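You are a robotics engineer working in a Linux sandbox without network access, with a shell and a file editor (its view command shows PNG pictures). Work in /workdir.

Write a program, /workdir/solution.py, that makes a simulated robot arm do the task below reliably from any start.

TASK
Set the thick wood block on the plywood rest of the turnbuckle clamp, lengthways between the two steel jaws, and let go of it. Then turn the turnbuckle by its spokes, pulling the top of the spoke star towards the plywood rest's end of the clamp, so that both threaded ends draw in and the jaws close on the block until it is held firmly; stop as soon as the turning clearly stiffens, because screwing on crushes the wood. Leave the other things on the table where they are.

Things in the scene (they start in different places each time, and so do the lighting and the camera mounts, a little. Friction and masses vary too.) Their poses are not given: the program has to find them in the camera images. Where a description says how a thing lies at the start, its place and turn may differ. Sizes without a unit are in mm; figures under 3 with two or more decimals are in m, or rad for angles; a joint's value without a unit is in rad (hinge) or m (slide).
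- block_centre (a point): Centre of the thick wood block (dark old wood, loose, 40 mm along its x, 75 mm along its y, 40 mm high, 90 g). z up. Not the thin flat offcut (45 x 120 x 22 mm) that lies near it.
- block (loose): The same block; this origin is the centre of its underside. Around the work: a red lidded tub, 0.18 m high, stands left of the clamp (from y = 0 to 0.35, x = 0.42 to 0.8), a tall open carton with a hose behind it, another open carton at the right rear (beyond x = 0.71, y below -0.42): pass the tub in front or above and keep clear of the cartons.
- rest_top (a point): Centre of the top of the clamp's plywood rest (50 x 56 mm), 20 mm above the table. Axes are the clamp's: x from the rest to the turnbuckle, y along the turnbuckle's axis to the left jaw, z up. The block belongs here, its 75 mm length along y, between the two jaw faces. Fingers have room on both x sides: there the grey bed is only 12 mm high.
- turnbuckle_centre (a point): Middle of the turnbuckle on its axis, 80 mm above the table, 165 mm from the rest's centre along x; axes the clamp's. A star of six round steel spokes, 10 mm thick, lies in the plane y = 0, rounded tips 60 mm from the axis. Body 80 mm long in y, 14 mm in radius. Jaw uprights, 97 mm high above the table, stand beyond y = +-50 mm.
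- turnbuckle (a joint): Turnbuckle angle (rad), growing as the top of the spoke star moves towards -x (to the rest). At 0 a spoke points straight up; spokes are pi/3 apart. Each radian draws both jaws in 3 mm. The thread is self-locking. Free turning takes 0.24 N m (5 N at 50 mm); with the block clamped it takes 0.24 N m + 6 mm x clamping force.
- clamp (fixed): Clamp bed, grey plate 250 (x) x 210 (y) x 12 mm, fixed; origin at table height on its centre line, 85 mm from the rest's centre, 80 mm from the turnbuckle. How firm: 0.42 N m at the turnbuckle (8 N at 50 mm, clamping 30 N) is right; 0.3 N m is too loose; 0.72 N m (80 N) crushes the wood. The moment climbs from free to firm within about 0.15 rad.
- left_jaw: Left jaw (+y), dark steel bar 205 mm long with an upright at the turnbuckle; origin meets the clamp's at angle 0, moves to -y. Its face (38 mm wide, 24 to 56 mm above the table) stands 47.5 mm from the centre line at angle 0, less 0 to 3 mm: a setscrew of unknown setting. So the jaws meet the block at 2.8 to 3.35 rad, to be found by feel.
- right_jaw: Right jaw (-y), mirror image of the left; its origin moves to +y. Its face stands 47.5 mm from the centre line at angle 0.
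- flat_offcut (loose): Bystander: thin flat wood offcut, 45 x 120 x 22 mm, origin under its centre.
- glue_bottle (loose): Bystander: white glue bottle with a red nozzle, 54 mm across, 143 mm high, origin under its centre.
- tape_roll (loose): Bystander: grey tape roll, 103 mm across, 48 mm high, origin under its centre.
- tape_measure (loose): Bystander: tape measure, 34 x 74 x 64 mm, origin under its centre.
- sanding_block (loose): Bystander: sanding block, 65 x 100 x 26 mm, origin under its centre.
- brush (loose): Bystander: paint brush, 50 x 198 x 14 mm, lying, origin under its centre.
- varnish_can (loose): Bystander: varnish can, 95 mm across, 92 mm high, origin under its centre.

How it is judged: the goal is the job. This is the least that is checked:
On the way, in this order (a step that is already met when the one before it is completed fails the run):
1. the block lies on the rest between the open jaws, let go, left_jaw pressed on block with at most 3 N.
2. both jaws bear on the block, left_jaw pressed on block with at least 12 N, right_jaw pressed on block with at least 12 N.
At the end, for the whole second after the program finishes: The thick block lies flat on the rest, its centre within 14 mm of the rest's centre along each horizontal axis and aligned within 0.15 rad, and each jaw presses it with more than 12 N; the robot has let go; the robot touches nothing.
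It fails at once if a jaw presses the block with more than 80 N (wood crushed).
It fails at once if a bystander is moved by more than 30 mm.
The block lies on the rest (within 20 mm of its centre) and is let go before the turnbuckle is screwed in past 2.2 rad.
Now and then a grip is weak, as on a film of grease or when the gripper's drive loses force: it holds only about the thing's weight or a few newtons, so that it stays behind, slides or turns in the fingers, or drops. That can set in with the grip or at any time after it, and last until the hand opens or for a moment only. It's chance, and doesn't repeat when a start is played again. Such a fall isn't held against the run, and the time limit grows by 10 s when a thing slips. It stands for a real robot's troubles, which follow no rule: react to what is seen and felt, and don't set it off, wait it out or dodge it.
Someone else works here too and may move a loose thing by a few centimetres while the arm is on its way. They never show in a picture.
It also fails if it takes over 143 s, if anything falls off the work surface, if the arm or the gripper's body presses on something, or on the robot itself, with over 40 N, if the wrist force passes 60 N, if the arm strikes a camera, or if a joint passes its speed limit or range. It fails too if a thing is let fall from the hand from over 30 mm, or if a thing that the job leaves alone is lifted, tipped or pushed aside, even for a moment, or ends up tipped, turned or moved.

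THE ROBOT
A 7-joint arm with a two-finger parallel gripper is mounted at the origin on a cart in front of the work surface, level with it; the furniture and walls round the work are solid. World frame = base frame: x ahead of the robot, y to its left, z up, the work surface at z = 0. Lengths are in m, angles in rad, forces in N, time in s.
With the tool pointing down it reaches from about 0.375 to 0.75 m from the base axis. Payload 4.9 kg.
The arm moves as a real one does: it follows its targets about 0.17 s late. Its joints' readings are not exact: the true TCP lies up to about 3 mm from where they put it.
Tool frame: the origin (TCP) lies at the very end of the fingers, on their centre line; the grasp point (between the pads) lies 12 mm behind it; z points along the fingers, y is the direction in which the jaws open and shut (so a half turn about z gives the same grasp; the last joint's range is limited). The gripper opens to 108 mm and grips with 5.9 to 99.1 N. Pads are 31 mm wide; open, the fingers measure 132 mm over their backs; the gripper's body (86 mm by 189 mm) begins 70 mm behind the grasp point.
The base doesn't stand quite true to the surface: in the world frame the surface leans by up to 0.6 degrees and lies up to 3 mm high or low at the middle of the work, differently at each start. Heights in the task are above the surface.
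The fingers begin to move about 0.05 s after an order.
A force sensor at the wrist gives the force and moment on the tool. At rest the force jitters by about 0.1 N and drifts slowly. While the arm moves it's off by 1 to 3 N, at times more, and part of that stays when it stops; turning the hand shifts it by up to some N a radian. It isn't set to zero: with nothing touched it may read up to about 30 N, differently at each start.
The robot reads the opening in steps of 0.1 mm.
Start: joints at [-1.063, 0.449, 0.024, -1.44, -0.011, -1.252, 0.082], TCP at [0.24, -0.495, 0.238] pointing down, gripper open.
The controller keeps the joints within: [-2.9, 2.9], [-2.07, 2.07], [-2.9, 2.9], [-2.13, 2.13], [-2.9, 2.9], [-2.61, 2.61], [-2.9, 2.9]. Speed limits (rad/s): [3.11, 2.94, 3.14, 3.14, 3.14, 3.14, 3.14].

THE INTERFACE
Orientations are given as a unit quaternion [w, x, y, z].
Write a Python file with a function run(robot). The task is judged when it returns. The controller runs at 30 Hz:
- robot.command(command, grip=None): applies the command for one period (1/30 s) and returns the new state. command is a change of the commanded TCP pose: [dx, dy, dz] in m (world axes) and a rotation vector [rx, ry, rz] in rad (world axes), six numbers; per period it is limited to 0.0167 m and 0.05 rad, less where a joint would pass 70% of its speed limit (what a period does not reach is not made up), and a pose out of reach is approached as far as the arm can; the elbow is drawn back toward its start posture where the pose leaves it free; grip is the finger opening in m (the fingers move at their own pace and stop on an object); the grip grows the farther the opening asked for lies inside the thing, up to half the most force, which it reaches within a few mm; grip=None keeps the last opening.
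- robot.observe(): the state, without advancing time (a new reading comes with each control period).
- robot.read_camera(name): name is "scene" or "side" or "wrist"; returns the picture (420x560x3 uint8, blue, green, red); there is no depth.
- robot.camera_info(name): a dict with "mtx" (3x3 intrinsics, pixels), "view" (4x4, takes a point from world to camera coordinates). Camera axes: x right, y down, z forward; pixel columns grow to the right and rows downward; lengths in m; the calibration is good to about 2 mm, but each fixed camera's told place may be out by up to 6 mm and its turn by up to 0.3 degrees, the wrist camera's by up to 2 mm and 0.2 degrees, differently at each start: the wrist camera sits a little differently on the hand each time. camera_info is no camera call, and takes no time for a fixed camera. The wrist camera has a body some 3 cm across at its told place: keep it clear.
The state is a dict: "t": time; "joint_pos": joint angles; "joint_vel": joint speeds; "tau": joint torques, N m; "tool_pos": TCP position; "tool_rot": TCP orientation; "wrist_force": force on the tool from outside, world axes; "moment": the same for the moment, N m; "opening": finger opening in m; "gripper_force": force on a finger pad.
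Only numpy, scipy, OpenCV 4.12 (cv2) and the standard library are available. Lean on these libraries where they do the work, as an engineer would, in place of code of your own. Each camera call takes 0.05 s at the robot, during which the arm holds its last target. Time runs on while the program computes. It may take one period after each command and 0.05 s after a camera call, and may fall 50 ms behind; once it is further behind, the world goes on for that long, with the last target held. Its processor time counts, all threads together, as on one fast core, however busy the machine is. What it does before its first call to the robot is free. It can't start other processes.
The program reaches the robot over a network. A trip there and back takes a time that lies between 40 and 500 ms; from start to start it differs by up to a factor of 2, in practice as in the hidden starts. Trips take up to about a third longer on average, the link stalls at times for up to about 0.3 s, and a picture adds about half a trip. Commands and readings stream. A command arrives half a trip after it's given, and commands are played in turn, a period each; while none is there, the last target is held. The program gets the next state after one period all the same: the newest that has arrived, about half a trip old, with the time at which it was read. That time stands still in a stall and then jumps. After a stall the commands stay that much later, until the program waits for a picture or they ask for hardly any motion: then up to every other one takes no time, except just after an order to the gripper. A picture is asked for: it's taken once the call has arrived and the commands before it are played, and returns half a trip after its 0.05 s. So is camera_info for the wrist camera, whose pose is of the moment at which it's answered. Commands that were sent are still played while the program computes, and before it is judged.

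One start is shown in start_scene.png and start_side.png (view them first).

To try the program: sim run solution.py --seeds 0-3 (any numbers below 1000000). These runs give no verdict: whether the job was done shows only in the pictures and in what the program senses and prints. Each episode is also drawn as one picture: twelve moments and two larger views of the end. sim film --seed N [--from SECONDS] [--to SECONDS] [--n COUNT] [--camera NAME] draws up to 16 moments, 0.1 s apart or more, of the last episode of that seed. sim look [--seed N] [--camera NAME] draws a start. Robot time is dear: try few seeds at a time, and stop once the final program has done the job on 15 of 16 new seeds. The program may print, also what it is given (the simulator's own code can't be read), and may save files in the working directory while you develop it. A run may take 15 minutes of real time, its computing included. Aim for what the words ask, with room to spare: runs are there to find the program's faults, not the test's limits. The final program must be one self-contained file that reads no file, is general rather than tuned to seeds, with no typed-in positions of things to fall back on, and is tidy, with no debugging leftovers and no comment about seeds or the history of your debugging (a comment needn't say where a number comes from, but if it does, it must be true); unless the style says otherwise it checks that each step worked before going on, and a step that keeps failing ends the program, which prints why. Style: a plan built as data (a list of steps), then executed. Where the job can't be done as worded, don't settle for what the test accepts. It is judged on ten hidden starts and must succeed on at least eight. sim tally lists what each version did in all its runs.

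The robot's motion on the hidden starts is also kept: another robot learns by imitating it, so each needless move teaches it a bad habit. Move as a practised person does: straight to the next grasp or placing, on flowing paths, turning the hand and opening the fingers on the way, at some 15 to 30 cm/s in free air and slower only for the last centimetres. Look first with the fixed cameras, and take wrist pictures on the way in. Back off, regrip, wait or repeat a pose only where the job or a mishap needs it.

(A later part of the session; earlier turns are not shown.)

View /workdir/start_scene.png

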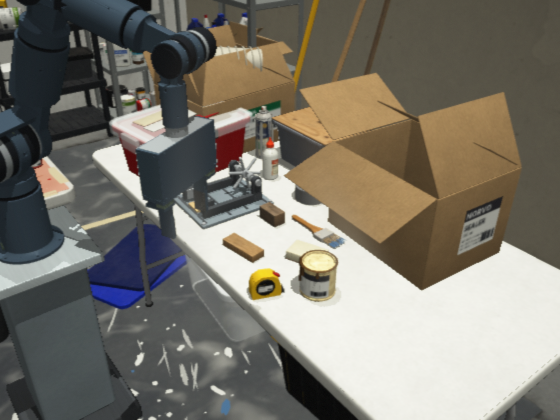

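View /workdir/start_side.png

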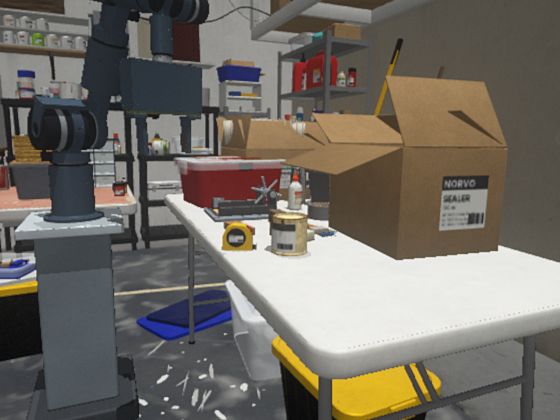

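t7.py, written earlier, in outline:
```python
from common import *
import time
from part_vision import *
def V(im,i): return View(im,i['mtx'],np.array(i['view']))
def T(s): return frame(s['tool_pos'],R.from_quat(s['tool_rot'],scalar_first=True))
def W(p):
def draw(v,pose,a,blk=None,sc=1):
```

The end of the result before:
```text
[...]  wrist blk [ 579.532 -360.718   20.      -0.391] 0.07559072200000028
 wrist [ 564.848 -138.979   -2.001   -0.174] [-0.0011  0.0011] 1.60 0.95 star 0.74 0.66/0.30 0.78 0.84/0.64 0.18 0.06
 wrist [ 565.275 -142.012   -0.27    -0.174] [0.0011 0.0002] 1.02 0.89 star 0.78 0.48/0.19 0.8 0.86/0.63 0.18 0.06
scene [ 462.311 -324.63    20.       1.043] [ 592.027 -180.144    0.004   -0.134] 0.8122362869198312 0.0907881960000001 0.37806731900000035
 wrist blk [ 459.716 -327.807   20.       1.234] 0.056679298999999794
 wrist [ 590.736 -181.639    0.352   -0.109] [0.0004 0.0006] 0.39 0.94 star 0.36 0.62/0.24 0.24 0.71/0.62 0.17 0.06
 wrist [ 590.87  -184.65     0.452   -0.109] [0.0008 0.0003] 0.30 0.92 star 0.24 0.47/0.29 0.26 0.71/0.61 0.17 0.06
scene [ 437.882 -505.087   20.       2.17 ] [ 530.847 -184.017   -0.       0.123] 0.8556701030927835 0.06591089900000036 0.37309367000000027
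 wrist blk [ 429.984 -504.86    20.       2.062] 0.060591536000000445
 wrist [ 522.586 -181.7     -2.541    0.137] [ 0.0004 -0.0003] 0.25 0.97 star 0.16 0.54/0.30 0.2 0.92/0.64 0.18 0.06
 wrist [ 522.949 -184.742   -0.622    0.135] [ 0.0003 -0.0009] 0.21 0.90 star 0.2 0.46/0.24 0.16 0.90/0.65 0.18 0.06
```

```bash
cd /workdir; cat > t9.py <<'E'
from t7 import *
ang=[1.26,1.05,1.11,.78,.24,.19];I=[]
for e,a in zip(D,ang):
    v=V(e['scene'],e['scene_i']);c=match_clamp(v,np.array([0.56,-0.15,0]),0.2,np.arange(-.6,.61,.06),.7,0.004)
    c,_,g=fit_clamp(v,c,0.7,[.01,.01,1e-4,1e-4,1e-4,.05,.1],[2,1.5,1.5])
    for p in e['pics'][1:]:
        w=W(p);c2=match_clamp(w,c[:3,3],0.025,heading(c)+np.arange(-.045,.05,.015),.7,0.002)
        c2,_,g=fit_clamp(w,c2,.7,[.01,.01,.003,.002,.002,.05,1],[4,3,2,2])
        ys=np.arange(-.09,.06,.00025);xs=np.arange(-.12,-.05,.00025)
        G=np.stack([*np.meshgrid(xs,ys),np.full((len(ys),len(xs)),.056)],-1);px=w.project(apply(c2,G)).astype('f4')
        im=cv2.remap(w.image,px,None,cv2.INTER_CUBIC).clip(0,255).astype('u1');I.append(im)
        pr=sample(w.shade,px)[:,80:200].mean(1);rid=pr[12:-12]-np.maximum(pr[:-24],pr[24:]);yy=ys[12:-12]
        m=(yy>-.055)&(yy<-.038);k=rid[m].argmax();print(a,'%.2f'%(yy[m][k]*1000),'%.2f'%(yy[m][k]*1000-3*a),'%.2f'%rid[m][k])
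cv2.imwrite('pics/a.png',grid(I,6))
E
python3 t9.py
```

View /workdir/pics/a.png

```text
1.26 -45.50 -49.28 0.67
1.26 -45.25 -49.03 0.15
1.05 -46.75 -49.90 0.71
1.05 -46.75 -49.90 0.65
1.11 -45.25 -48.58 0.21
1.11 -45.25 -48.58 0.14
0.78 -43.75 -46.09 0.09
0.78 -46.50 -48.84 0.46
0.24 -49.25 -49.97 0.04
0.24 -49.50 -50.22 0.30
0.19 -49.00 -49.57 0.40
0.19 -48.50 -49.07 0.35
```

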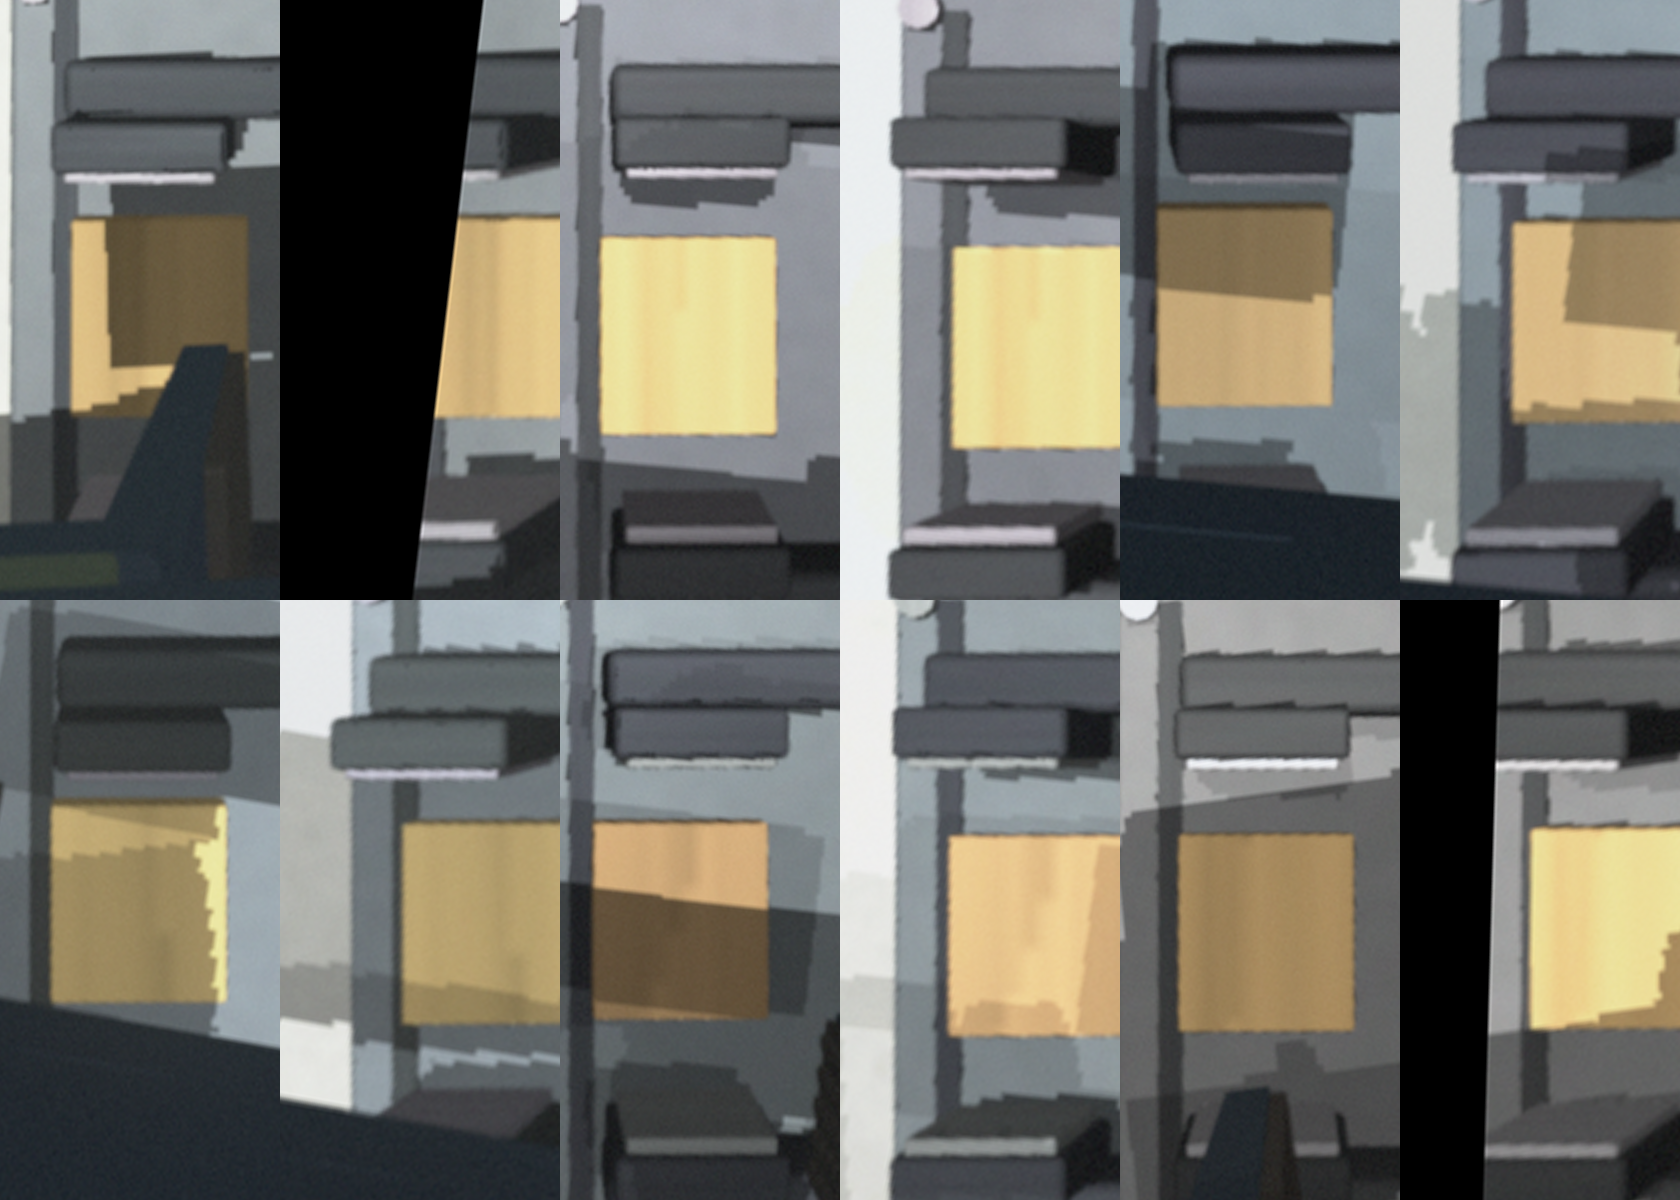

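```bash
cd /workdir; cat > part_task.py <<'E'


# ---------------------------------------------------------------- the hand and its room
# A hand pose is [x, y, z, yaw, tilt]: the fingers point down, then tilt about their closing axis.

PERIOD = 1 / 30
FAST, NEAR, SLOW = 0.28, 0.15, 0.07     # in free air, close to things, for the last centimetres
ACCELERATION = 0.8
POSE_METRIC = np.array([1, 1, 1, 0.22, 0.22])   # path length that a unit of each coordinate counts for
WIDE, AROUND_BLOCK, GRIPPING = 0.108, 0.062, 0.025
EMPTY = 0.033                           # an opening below this holds no block
BODY_ROW = 284                          # the gripper's body fills the wrist picture below this row


def hand_frame(pose):
    return frame(pose[:3], Rotation.from_euler("ZXY", [pose[3], np.pi, pose[4]]))


def hand_pose(matrix, near_yaw):
    yaw = near_yaw + wrap(np.arctan2(matrix[0, 1], -matrix[1, 1]) - near_yaw, 2 * np.pi)
    return np.r_[matrix[:3, 3], yaw, np.arctan2(matrix[2, 0], -matrix[2, 2])]


def offset(pose, back=0.0, aside=0.0, up=0.0):
    """pose moved back along the fingers, aside along the tool's x, and up."""
    return np.r_[apply(hand_frame(pose), [aside, 0, -back]) + [0, 0, up], pose[3:]]


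def fingers(opening):
    half = opening * 500
    return [box((-16, 16), (side * half, side * (half + 14)), (-82, 0)) for side in (-1, 1)]


def skin(boxes, spacing=0.014):
    """Points spread over the faces of boxes."""
    points = []
    for low, high in boxes:
        axes = [np.linspace(a, b, int((b - a) / spacing) + 2) for a, b in zip(low, high)]
        grid = np.stack(np.meshgrid(*axes), -1).reshape(-1, 3)
        points.append(grid[(np.isclose(grid, low) | np.isclose(grid, high)).any(1)])
    return np.vstack(points)


HAND_SKIN = skin([box((-43, 43), (-95, 95), (-200, -82)),       # body
                  box((-45, 45), (-45, 45), (-300, -200)),      # wrist
                  box((43, 92), (5, 41), (-207, -170))]         # camera
                 + fingers(AROUND_BLOCK))
BLOCK_SKIN = skin([(-BLOCK_HALF, BLOCK_HALF)])

# Fixed furniture to keep clear of: the tub, and the carton's flap, which overhangs the table.
KEEP_OUT = [(np.eye(4), [box((420, 800), (0, 350), (0, 180))]),
            (frame([0.592, -0.397, 0.201], Rotation.from_euler("ZY", [-0.085, -0.38])),
             [box((0, 180), (-380, 0), (-4, 4))])]


def clearance(poses, clamp, held=None):
    """Least distance from the hand (and a block held in it) to the furniture and the clamp."""
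    points = HAND_SKIN if held is None else np.vstack([HAND_SKIN, apply(held, BLOCK_SKIN)])
    points = np.vstack([apply(hand_frame(pose), points) for pose in poses])
    least = np.inf
    for base, boxes in KEEP_OUT + [(clamp, [part for part, _, _ in CLAMP_PARTS])]:
        local = apply(np.linalg.inv(base), points)
        local = local[local[:, 2] < np.max(boxes, (0, 1))[2] + 0.03]
        for low, high in boxes:
            outside = np.maximum(np.maximum(low - local, local - high), 0)
            least = min(least, np.einsum("ij,ij->i", outside, outside).min(initial=np.inf))
    return np.sqrt(least)


# ---------------------------------------------------------------- motion

Waypoint = namedtuple("Waypoint", "pose speed rounding", defaults=(FAST, 0.0))


def timed_path(start, waypoints):
    """One pose per period along the waypoints, with rounded corners and eased speed."""
    corners = np.array([start] + [point.pose for point in waypoints]) * POSE_METRIC
    legs = np.diff(corners, axis=0)
    lengths = np.linalg.norm(legs, axis=1) + 1e-9
    path, limit = [corners[0]], [0.0]
    for k, point in enumerate(waypoints):
        cut = min(point.rounding, 0.8 * lengths[k], 0.5 * lengths[k + 1]) if k + 1 < len(legs) else 0.0
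        entry = corners[k + 1] - legs[k] * cut / lengths[k]
        straight = np.linspace(path[-1], entry, int(np.linalg.norm(entry - path[-1]) / 0.001) + 3)[1:]
        path += list(straight)
        limit += [point.speed] * len(straight)
        if cut > 0:
            u = np.linspace(0, 1, 25)[1:, None]
            leave = corners[k + 1] + legs[k + 1] * cut / lengths[k + 1]
            path += list((1 - u) ** 2 * entry + 2 * u * (1 - u) * corners[k + 1] + u ** 2 * leave)
            limit += [min(max(point.speed, waypoints[k + 1].speed), np.sqrt(ACCELERATION * cut))] * len(u)
    path, speed = np.array(path), np.array(limit[:-1] + [0.0])
    gaps = np.linalg.norm(np.diff(path, axis=0), axis=1)
    along = 2 * ACCELERATION * np.r_[0, np.cumsum(gaps)]
    speed = np.sqrt(np.maximum(np.minimum(np.minimum.accumulate(speed ** 2 - along) + along,
                                          np.minimum.accumulate((speed ** 2 + along)[::-1])[::-1] - along), 0))
    times = np.r_[0, np.cumsum(2 * gaps / (speed[1:] + speed[:-1] + 1e-6))]
    ticks = np.arange(-4, times[-1] / PERIOD + 5) * PERIOD
    ease = np.array([1, 2, 3, 2, 1]) / 9
    return np.stack([np.convolve(np.interp(ticks, times, column), ease, "valid") for column in path.T], 1) / POSE_METRIC


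class Arm:
    """The robot, with the pose last commanded and the delay with which it is seen to follow."""

    def __init__(self, robot):
        self.robot = robot
        self.state = robot.observe()
        self.pose = hand_pose(self.tool(), 0.0)
        self.wrist_camera = robot.camera_info("wrist")
        self.tool_to_camera = np.asarray(self.wrist_camera["view"]) @ self.tool()
        self.delays = deque(maxlen=60)
        self.forces = deque([self.state["wrist_force"]], maxlen=8)

    def tool(self):
        return frame(self.state["tool_pos"], Rotation.from_quat(self.state["tool_rot"], scalar_first=True))

    def delay(self):
        return np.median(self.delays) if self.delays else 0.9

    def force(self, count=3):
        return np.mean(list(self.forces)[-count:], 0)

    def behind(self):
        return np.linalg.norm(self.pose[:3] - self.state["tool_pos"])

    def send(self, pose, grip=None):
        turn = Rotation.from_matrix(hand_frame(pose)[:3, :3] @ hand_frame(self.pose)[:3, :3].T).as_rotvec()
        self.state = self.robot.command(np.r_[pose[:3] - self.pose[:3], turn], grip)
        self.pose = np.array(pose)
        self.forces.append(self.state["wrist_force"])

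    def hold(self, seconds, grip=None, until=None):
        """Stay put; returns True as soon as until() holds."""
        for _ in range(round(seconds / PERIOD)):
            self.send(self.pose, grip)
            if until and until():
                return True
        return False

    def move(self, waypoints, grip=None, grip_after=0.0, until=None):
        """Run through the waypoints; brakes and returns True if until() comes to hold."""
        path = timed_path(self.pose, waypoints)
        for k, pose in enumerate(path):
            pace = pose - self.pose
            self.send(pose, grip if k * PERIOD >= grip_after else None)
            seen = np.linalg.norm(path[:k + 1, :3] - self.state["tool_pos"], axis=1).argmin()
            if seen and np.linalg.norm(path[seen, :3] - path[seen - 1, :3]) > 0.08 * PERIOD:
                self.delays.append((k - seen) * PERIOD)
            if until and until():
                for share in np.linspace(1, 0, int(np.linalg.norm(pace * POSE_METRIC) / 0.0015) + 2)[1:-1]:
                    self.send(self.pose + share * pace)
                return True
        return False

    def fixed_view(self, name):
        info = self.robot.camera_info(name)
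        view = View(self.robot.read_camera(name), info["mtx"], info["view"])
        self.state = self.robot.observe()
        return view

    def wrist_view(self):
        self.hold(0.17)     # the arm catches up with its target before the picture is taken
        image = self.robot.read_camera("wrist")
        self.state = self.robot.observe()
        self.hold(1.0, until=lambda: np.abs(self.state["joint_vel"]).max() < 0.02)
        tool = self.tool()
        if self.behind() > 0.003:   # the controller cut a command short
            self.pose = hand_pose(tool, self.pose[3])
        view = View(image, self.wrist_camera["mtx"], self.tool_to_camera @ np.linalg.inv(tool))
        view.free[BODY_ROW:] = 0
        for low, high in fingers(self.state["opening"]):
            view.hide(apply(tool, (low + high) / 2 + CORNERS * (high - low) / 2))
        return view


# ---------------------------------------------------------------- placing the block

class StepFailed(Exception):
    pass


def require(condition, reason):
    if not condition:
        raise StepFailed(reason)


class Job:
    """What the steps know and hand on to each other."""

    def __init__(self, robot):
        self.arm = Arm(robot)
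        self.side_view = None   # sees the spoke star face on
        self.clamp = None       # pose of the clamp
        self.angle = 0.7        # of the turnbuckle; a mere starting value for the fits until it is measured
        self.block = None       # pose of the block's centre
        self.grasp = None       # hand pose
        self.held = None        # pose of the block in the hand


def over_clamp(clamp, point):
    """Hand pose at a point of the clamp, fingers closing along its x, camera on the side of the right jaw."""
    return np.r_[apply(clamp, point), heading(clamp) - np.pi / 2, 0.0]


def seat(job, held):
    """Hand pose that lays the held block on the rest."""
    target = job.clamp @ upright(*(REST_TOP + [0, -0.0007, BLOCK_HALF[2]]), 0.0)
    if held[0, 1] > 0:
        target = target @ upright(0, 0, 0, np.pi)
    pose = hand_pose(target @ np.linalg.inv(held), heading(job.clamp) - np.pi / 2)
    pose[4] = np.clip(pose[4], -0.6, 0.6)
    pose[:3] += target[:3, 3] - (hand_frame(pose) @ held)[:3, 3]
    return pose


def look_pose(grasp):
    return offset(grasp, back=0.09, aside=-0.02)


def choose_grasp(job):
    """The plainest grasp across the block's width that leaves the hand room on its way and at the rest."""
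    centre, start = job.block[:3, 3], job.arm.pose
    bearing, final_yaw = np.arctan2(centre[1], centre[0]), heading(job.clamp) - np.pi / 2
    lengthways = np.arctan2(job.block[1, 1], job.block[0, 1])
    options = []
    for flip, tilt, rise in itertools.product((0, np.pi), np.arange(-5, 6) * 0.1, (0.0, 0.008)):
        yaw = bearing + wrap(lengthways + flip - bearing, 2 * np.pi)
        if abs(yaw - bearing) < 2.65:
            effort = abs(yaw - start[3]) + abs(yaw - final_yaw) + 6 * abs(tilt) + 300 * rise
            options.append((effort, np.r_[centre + [0, 0, rise - 0.002], yaw, tilt]))
    best_room, best = -np.inf, None
    for _, grasp in sorted(options, key=lambda option: option[0]):
        held = np.linalg.inv(hand_frame(grasp)) @ job.block
        room = min(clearance([grasp, offset(grasp, back=0.045), look_pose(grasp)], job.clamp), 0.008)
        if room > best_room:
            way = [*np.linspace(start, look_pose(grasp), 6)[3:-1], seat(job, held)]
            room = min(room, clearance(way, job.clamp))
        if room > best_room:
            best_room, best = room, grasp
        if best_room >= 0.008:
            break
    require(best_room > 0.001, "the hand has no room to grasp the block")
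    return best


def survey(job):
    view = job.arm.fixed_view("scene")
    job.side_view = job.arm.fixed_view("side")
    rough = match_clamp(view, np.array([0.56, -0.15, 0.0]), 0.2, np.arange(-0.6, 0.61, 0.06), job.angle, 0.004)
    job.clamp, _, agreement = fit_clamp(view, rough, job.angle, [0.01, 0.01, 0, 0, 0, 0.05, 0], [2, 1.5])
    require(agreement > 0.55, "the clamp is not to be seen")
    job.block = find_lying_block(view)
    require(job.block is not None, "the block is not to be seen")


def measure_clamp(job, view):
    rough = match_clamp(view, job.clamp[:3, 3], 0.025, heading(job.clamp) + np.arange(-3, 4) * 0.015, job.angle, 0.002)
    clamp, angle, agreement = fit_clamp(view, rough, job.angle, [0.01, 0.01, 0.003, 0.002, 0.002, 0.05, 1], [4, 3, 2])
    require(agreement > 0.55, "the clamp's edges do not match the wrist picture")
    job.clamp = clamp
    return angle


def locate_block(job, view, radius):
    """The block near where it was last known to be; on the clamp it may lie raised or aslant."""
    near = job.block[:3, 3]
    local = apply(np.linalg.inv(job.clamp), near)
    on_clamp = abs(local[0]) < 0.16 and abs(local[1]) < 0.14
    return find_lying_block(view, job.clamp[2, 3] + REST_TOP[2] if on_clamp else 0.0, near, radius)


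def sight_block(job):
    job.arm.move([Waypoint(look_pose(choose_grasp(job)))], grip=AROUND_BLOCK)
    block = locate_block(job, job.arm.wrist_view(), 0.09)
    require(block is not None, "the block is not under the hand")
    job.block = block


def grasp_block(job):
    arm = job.arm
    job.grasp = choose_grasp(job)
    job.held = np.linalg.inv(hand_frame(job.grasp)) @ job.block
    free = arm.force()
    blocked = arm.move([Waypoint(offset(job.grasp, back=0.045), NEAR, 0.02), Waypoint(job.grasp, SLOW)],
                       until=lambda: arm.force(2)[2] - free[2] > 8)
    require(not blocked, "a finger met something on its way down")
    gripped = arm.hold(2.0, GRIPPING, until=lambda: arm.state["gripper_force"] > 10 or arm.state["opening"] < 0.0405)
    require(gripped and EMPTY < arm.state["opening"] < 0.047, "the fingers did not close on the block's width")


def has_lost_block(job):
    arm = job.arm
    if arm.state["opening"] > EMPTY:
        job.block = arm.tool() @ job.held
        return False
    return True


def carry_block(job):
    arm = job.arm
    start, hover = arm.pose, offset(seat(job, job.held), up=0.052)
    for extra in (0.0, 0.025, 0.05, 0.075):
        height = hover[2] + 0.008 + extra
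        lifted = offset(start, back=(height - start[2]) / np.cos(start[4]))
        way = np.linspace(lifted, np.r_[hover[:2], height, hover[3:]], 9)
        if clearance(way[1:], job.clamp, job.held) > 0.012:
            break
    route = [Waypoint(lifted, NEAR, 0.025)] + [Waypoint(way[-2], FAST, 0.03)] * (extra > 0) + [Waypoint(hover)]
    require(not arm.move(route, until=lambda: has_lost_block(job)), "the block slipped out of the fingers")


def line_up(job):
    """Measure the clamp and the block in the hand in one picture, so that the camera's errors cancel."""
    view = job.arm.wrist_view()
    require(not has_lost_block(job), "the block slipped out of the fingers")
    guesses = [shifted(job.block, [0, slide, 0, pitch, 0, 0])
               for slide in (-0.015, 0, 0.015) for pitch in (-0.5, -0.25, 0, 0.25, 0.5)]
    expected = view.silhouette(block_corners(job.block))
    fits = [fit_silhouette(view, patch, guesses, [0.002, 0.008, 0.005, 0.15, 0, 0.01])
            for patch, _, _ in wood_patches(view) if (patch & expected).sum() > 1000]
    overlap, block = max(fits, key=lambda fit: fit[0], default=(0.0, None))
    require(overlap > 0.7, "the block in the hand cannot be made out")
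    print('inhand',overlap,(np.linalg.inv(job.block)@block)[:3,3],Rotation.from_matrix((np.linalg.inv(job.block)@block)[:3,:3]).as_rotvec())  #DEV
    job.block, job.held = block, np.linalg.inv(job.arm.tool()) @ block
    view.hide(block_corners(block))
    measure_clamp(job, view)


def set_down(job):
    arm = job.arm
    target = seat(job, job.held)
    free = arm.force()
    creep = 0.005 / arm.delay()
    touched = arm.move([Waypoint(offset(target, up=0.044), SLOW, 0.004), Waypoint(offset(target, up=0.004), SLOW),
                        Waypoint(offset(target, up=-0.008), creep)],
                       until=lambda: arm.force(2)[2] - free[2] > 4 or has_lost_block(job))
    print('touch',touched,arm.state['tool_pos'][2]-target[2],arm.pose[2]-target[2],arm.delay())  #DEV
    require(arm.state["tool_pos"][2] - target[2] < 0.012 or has_lost_block(job), "the block caught on a jaw")
    require(arm.hold(2.0, AROUND_BLOCK, until=lambda: arm.state["opening"] > 0.05), "the fingers did not open")


def inspect_clamp(job):
    """From above the clamp: see that the block lies well, and read the turnbuckle's angle."""
    arm = job.arm
    look = over_clamp(job.clamp, [0.01, 0.0, 0.165])
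    arm.move([Waypoint(offset(arm.pose, up=0.09), FAST, 0.05), Waypoint(look)], grip=WIDE, grip_after=0.3)
    view = arm.wrist_view()
    block = locate_block(job, view, 0.09)
    require(block is not None, "the block is not on the rest")
    job.block = block
    view.hide(block_corners(block))
    by_jaws = measure_clamp(job, view)
    local = np.linalg.inv(job.clamp) @ block
    print('seat',local[:3,3]-REST_TOP,wrap(heading(local),np.pi))  #DEV
    require(np.abs(local[:2, 3] - REST_TOP[:2]).max() < 0.009 and abs(wrap(heading(local), np.pi)) < 0.12,
            "the block does not lie square on the rest")
    phases = np.arange(0, SPOKE_STEP, 0.02)
    scores = (star_scores(view, job.clamp, phases, [-1, 0, 1])
              + star_scores(job.side_view, job.clamp, phases, np.arange(-4, 5)))
    job.angle = by_jaws + wrap(phases[scores.argmax()] - by_jaws, SPOKE_STEP)
    print('angle',by_jaws,job.angle,job.clamp[:3,3],heading(job.clamp))  #DEV


def search_block(job):
    """Let go, come clear, and look for the block again."""
    arm = job.arm
    arm.hold(0.3, AROUND_BLOCK)
    if arm.pose[2] < 0.08:
        arm.move([Waypoint(offset(arm.pose, back=0.11 - arm.pose[2]), NEAR)])
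    block = locate_block(job, arm.wrist_view(), 0.2)
    if block is None:
        block = locate_block(job, arm.fixed_view("scene"), 0.3)
    require(block is not None, "the block is not to be found")
    job.block = block


# ---------------------------------------------------------------- turning the turnbuckle

FIRST_LEAN, LAST_LEAN = -0.85, 1.3
PULL_RADIUS = 0.046


def pad_edge(lean):
    """Where, from the hub, the pulling pad's lower edge is when it touches a spoke at this lean."""
    if lean < 0:
        return TIP_ORBIT * spoke_axis(lean) + [SPOKE_RADIUS, 0, PULL_RADIUS - TIP_ORBIT + 0.008 * lean]
    return PULL_RADIUS * spoke_axis(lean) + SPOKE_RADIUS * spoke_axis(lean - np.pi / 2)


def pull_pose(job, edge):
    return over_clamp(job.clamp, HUB + edge - [WIDE / 2, 0, 0])


def experiment(job):
    arm = job.arm
    print('clampT',job.clamp.tolist())
    while True:
        spoke = int((job.angle - FIRST_LEAN) // SPOKE_STEP)
        lean = job.angle - spoke * SPOKE_STEP
        behind = pad_edge(lean) + [0.009, 0, 0]
        here = apply(np.linalg.inv(job.clamp), arm.pose[:3]) - HUB + [WIDE / 2, 0, 0]
        route = [Waypoint(pull_pose(job, np.r_[here[0]-.004, 0, 0.074]), NEAR, 0.015)] if here[2] < 0.06 else []
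        route += [Waypoint(pull_pose(job, np.r_[behind[0] + 0.004, 0, 0.074]), NEAR, 0.015), Waypoint(pull_pose(job, behind), SLOW)]
        arm.move(route)
        arm.hold(0.8)
        free = arm.force(8)
        print('stroke',spoke,lean,arm.state['t'])
        if spoke < 3:
            end = min(LAST_LEAN, 2.55 - spoke * SPOKE_STEP)
            if arm.move([Waypoint(pull_pose(job, pad_edge(a)), 0.03) for a in np.linspace(lean, end, 25)],until=lambda:np.linalg.norm(arm.force()-free)>18): break
            job.angle = end + spoke * SPOKE_STEP
        else:
            arm.move([Waypoint(pull_pose(job, pad_edge(a)), 0.02 if a<-.5 else 0.006) for a in np.linspace(lean, .6, 40)],until=lambda:(arm.force()-free)@job.clamp[:3,0]>8.5)
            arm.hold(2.5)
            break
    arm.move([Waypoint(offset(arm.pose, up=0.03)+[.01,0,0,0,0], SLOW)])
    arm.wrist_view()


Step = namedtuple("Step", "name action remedy resume")

PLAN = [
    Step("survey the table", survey, None, "survey the table"),
    Step("sight the block", sight_block, search_block, "sight the block"),
    Step("grasp the block", grasp_block, search_block, "sight the block"),
    Step("carry it to the clamp", carry_block, search_block, "sight the block"),
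    Step("line it up", line_up, None, "line it up"),
    Step("set it down", set_down, search_block, "sight the block"),
    Step("inspect the clamp", inspect_clamp, search_block, "sight the block"),
    Step("exp", experiment, None, "exp"),
]


def run(robot):
    job = Job(robot)
    for step in PLAN:
        print(step.name, job.arm.state['t'])
        step.action(job)
E
cat > wrap_dev.py <<'E'


_run = run
def run(robot):
    import pickle, os, time, traceback
    np.set_printoptions(precision=4, suppress=True, linewidth=160)
    rec = {'log': [], 'pics': [], 'info': {}}
    class W:
        def command(s, c, grip=None):
            st = robot.command(c, grip); rec['log'].append((np.array(c), grip, st)); return st
        def observe(s): return robot.observe()
        def read_camera(s, n):
            im = robot.read_camera(n); rec['pics'].append((n, im, robot.observe(), len(rec['log']))); return im
        def camera_info(s, n):
            i = robot.camera_info(n); rec['info'][n] = i; return i
    rec['s0'] = robot.observe()
    global Job
    J0 = Job
    def J(r):
        rec['_job'] = J0(r); return rec['_job']
    Job = J
    try: _run(W())
    except Exception: traceback.print_exc(file=__import__('sys').stdout)
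    j = rec.pop('_job'); rec['clamp'] = j.clamp
    f = '/workdir/data/r_%d_%d.pkl' % (time.time() % 1e5, os.getpid())
    pickle.dump(rec, open(f, 'wb')); print(f)
E
cat > build.sh <<'E'
cat part_vision.py part_task.py wrap_dev.py > dev.py
cat part_vision.py part_task.py | grep -v '#DEV' > solution.py
E
sh build.sh; sim run dev.py --seeds 5
```

```text
seed 5: stopped at 11.66 s: the force at the wrist passed 60 N (11.66 s, 0.49 s of it while the program computed)
  peaks (forces smoothed over 0.04 s; joint_speed as a share of its limit): {'wrist_N': 61.29, 'joint_speed': 0.35}
  printed:
    survey the table 0.0
    sight the block 1.4417
    grasp the block 4.0833
    carry it to the clamp 5.9083
    line it up 8.1417
    inhand 0.9810017271157168 [-0.001   0.0014 -0.0095] [0.0207 0.     0.015 ]
    set it down 8.95
    touch True -0.0019266169617568538 -0.007695316876661362 0.5333333333333333
seed 5 drawn, picture: /workdir/pics/film_8_5.png
1 run
```

```bash
cd /workdir; ls data; sim film --seed 5 --from 4 --to 11.6 --n 12 --camera wrist
```

```text
p0_0.pkl
p1_0_1157.pkl
p1_1_1153.pkl
p1_2_1159.pkl
p1_3_1155.pkl
p1_4_1186.pkl
p1_5_1189.pkl
picture: /workdir/pics/part_0_5.png
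```

View /workdir/pics/part_0_5.png

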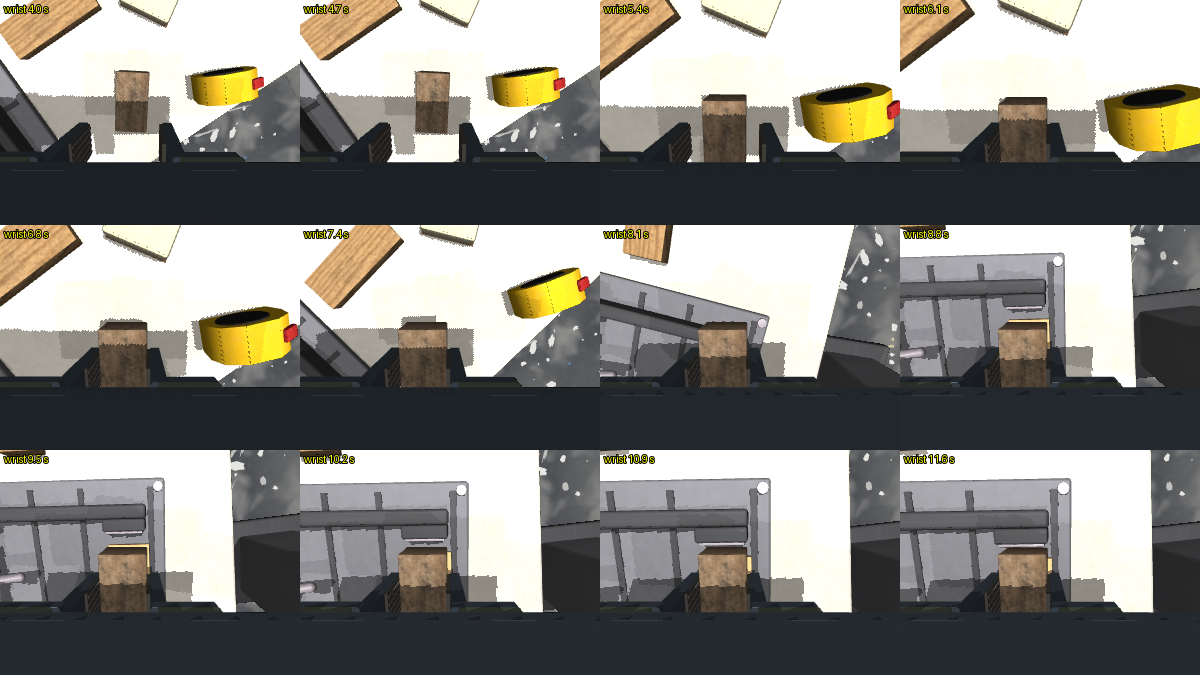

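```bash
cd /workdir; python3 - <<'E'
s=open('part_task.py').read()
s=s.replace("creep = 0.005 / arm.delay()","creep = 0.002 / arm.delay()")
s=s.replace("""Waypoint(offset(target, up=-0.008), creep)],
""","""Waypoint(offset(target, up=-0.008), creep)], grip=arm.state["opening"] - 0.001, grip_after=0.6,
""").replace("> 4 or has_lost","> 3 or has_lost")
open('part_task.py','w').write(s)
E
cat > wrap_dev.py <<'E'


_run = run
def run(robot):
    import pickle, os, time, traceback
    np.set_printoptions(precision=4, suppress=True, linewidth=160)
    name = '/workdir/data/r_%05d_%d.pkl' % (time.time() % 1e5, os.getpid())
    f = open(name, 'wb', buffering=0); print(name)
    def put(*a): f.write(pickle.dumps(a))
    J = []
    class W:
        def command(s, c, grip=None):
            st = robot.command(c, grip); put('log', J[0].arm.pose.copy(), grip, st, J[0].clamp); return st
        def observe(s): return robot.observe()
        def read_camera(s, n):
            im = robot.read_camera(n); put('pic', n, im, robot.observe(), J[0].clamp, J[0].block); return im
        def camera_info(s, n):
            i = robot.camera_info(n); put('info', n, i, robot.observe()); return i
    global Job
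    J0 = Job
    def mk(r):
        J.append(J0(r)); return J[0]
    Job = mk
    try: _run(W())
    except Exception: traceback.print_exc(file=__import__('sys').stdout)
E
cat >> common.py <<'E'
def load(f):
    o=[];h=open(f,'rb')
    while True:
        try:o.append(pickle.load(h))
        except Exception:return o
E
sh build.sh; sim run dev.py --seeds 5
```

```text
seed 5: ran (33.12 s, 0.73 s of it while the program computed)
  peaks (forces smoothed over 0.04 s; joint_speed as a share of its limit): {'wrist_N': 25.4, 'joint_speed': 0.35}
  printed:
    /workdir/data/r_19764_1578.pkl
    survey the table 0.0
    sight the block 1.4417
    grasp the block 4.1333
    carry it to the clamp 6.0333
    line it up 8.2667
    inhand 0.9793032080027596 [-0.0008  0.0014 -0.0097] [ 0.0177 -0.      0.0114]
    set it down 9.0667
    touch True -0.002124592711132807 -0.004963393059950694 0.5333333333333333
    inspect the clamp 12.8167
    seat [ 0.0004 -0.0022  0.0186] -0.031576954319005424
    angle 0.9855684105958992 0.98 [ 0.5714 -0.2061 -0.0026] -0.08698636772948495
    exp 14.925
    clampT [[0.9962176348803718, 0.08687664694884392, -0.0016947472625168981, 0.5714271822878869], [-0.08687658507847237, 0.996219075713053, 0.00011022945516420058, -0.2060676632371303], [0.001697915916891475, 3.7421327620725545e-05, 0.9999985578395517, -0.0025619458200310877], [0.0, 0.0, 0.0, 1.0]]
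    stroke 1 -0.06719755119659765 16.8083
    stroke 3 -0.7943951023931954 22.3667
seed 5 drawn, picture: /workdir/pics/film_9_5.png
1 run
```

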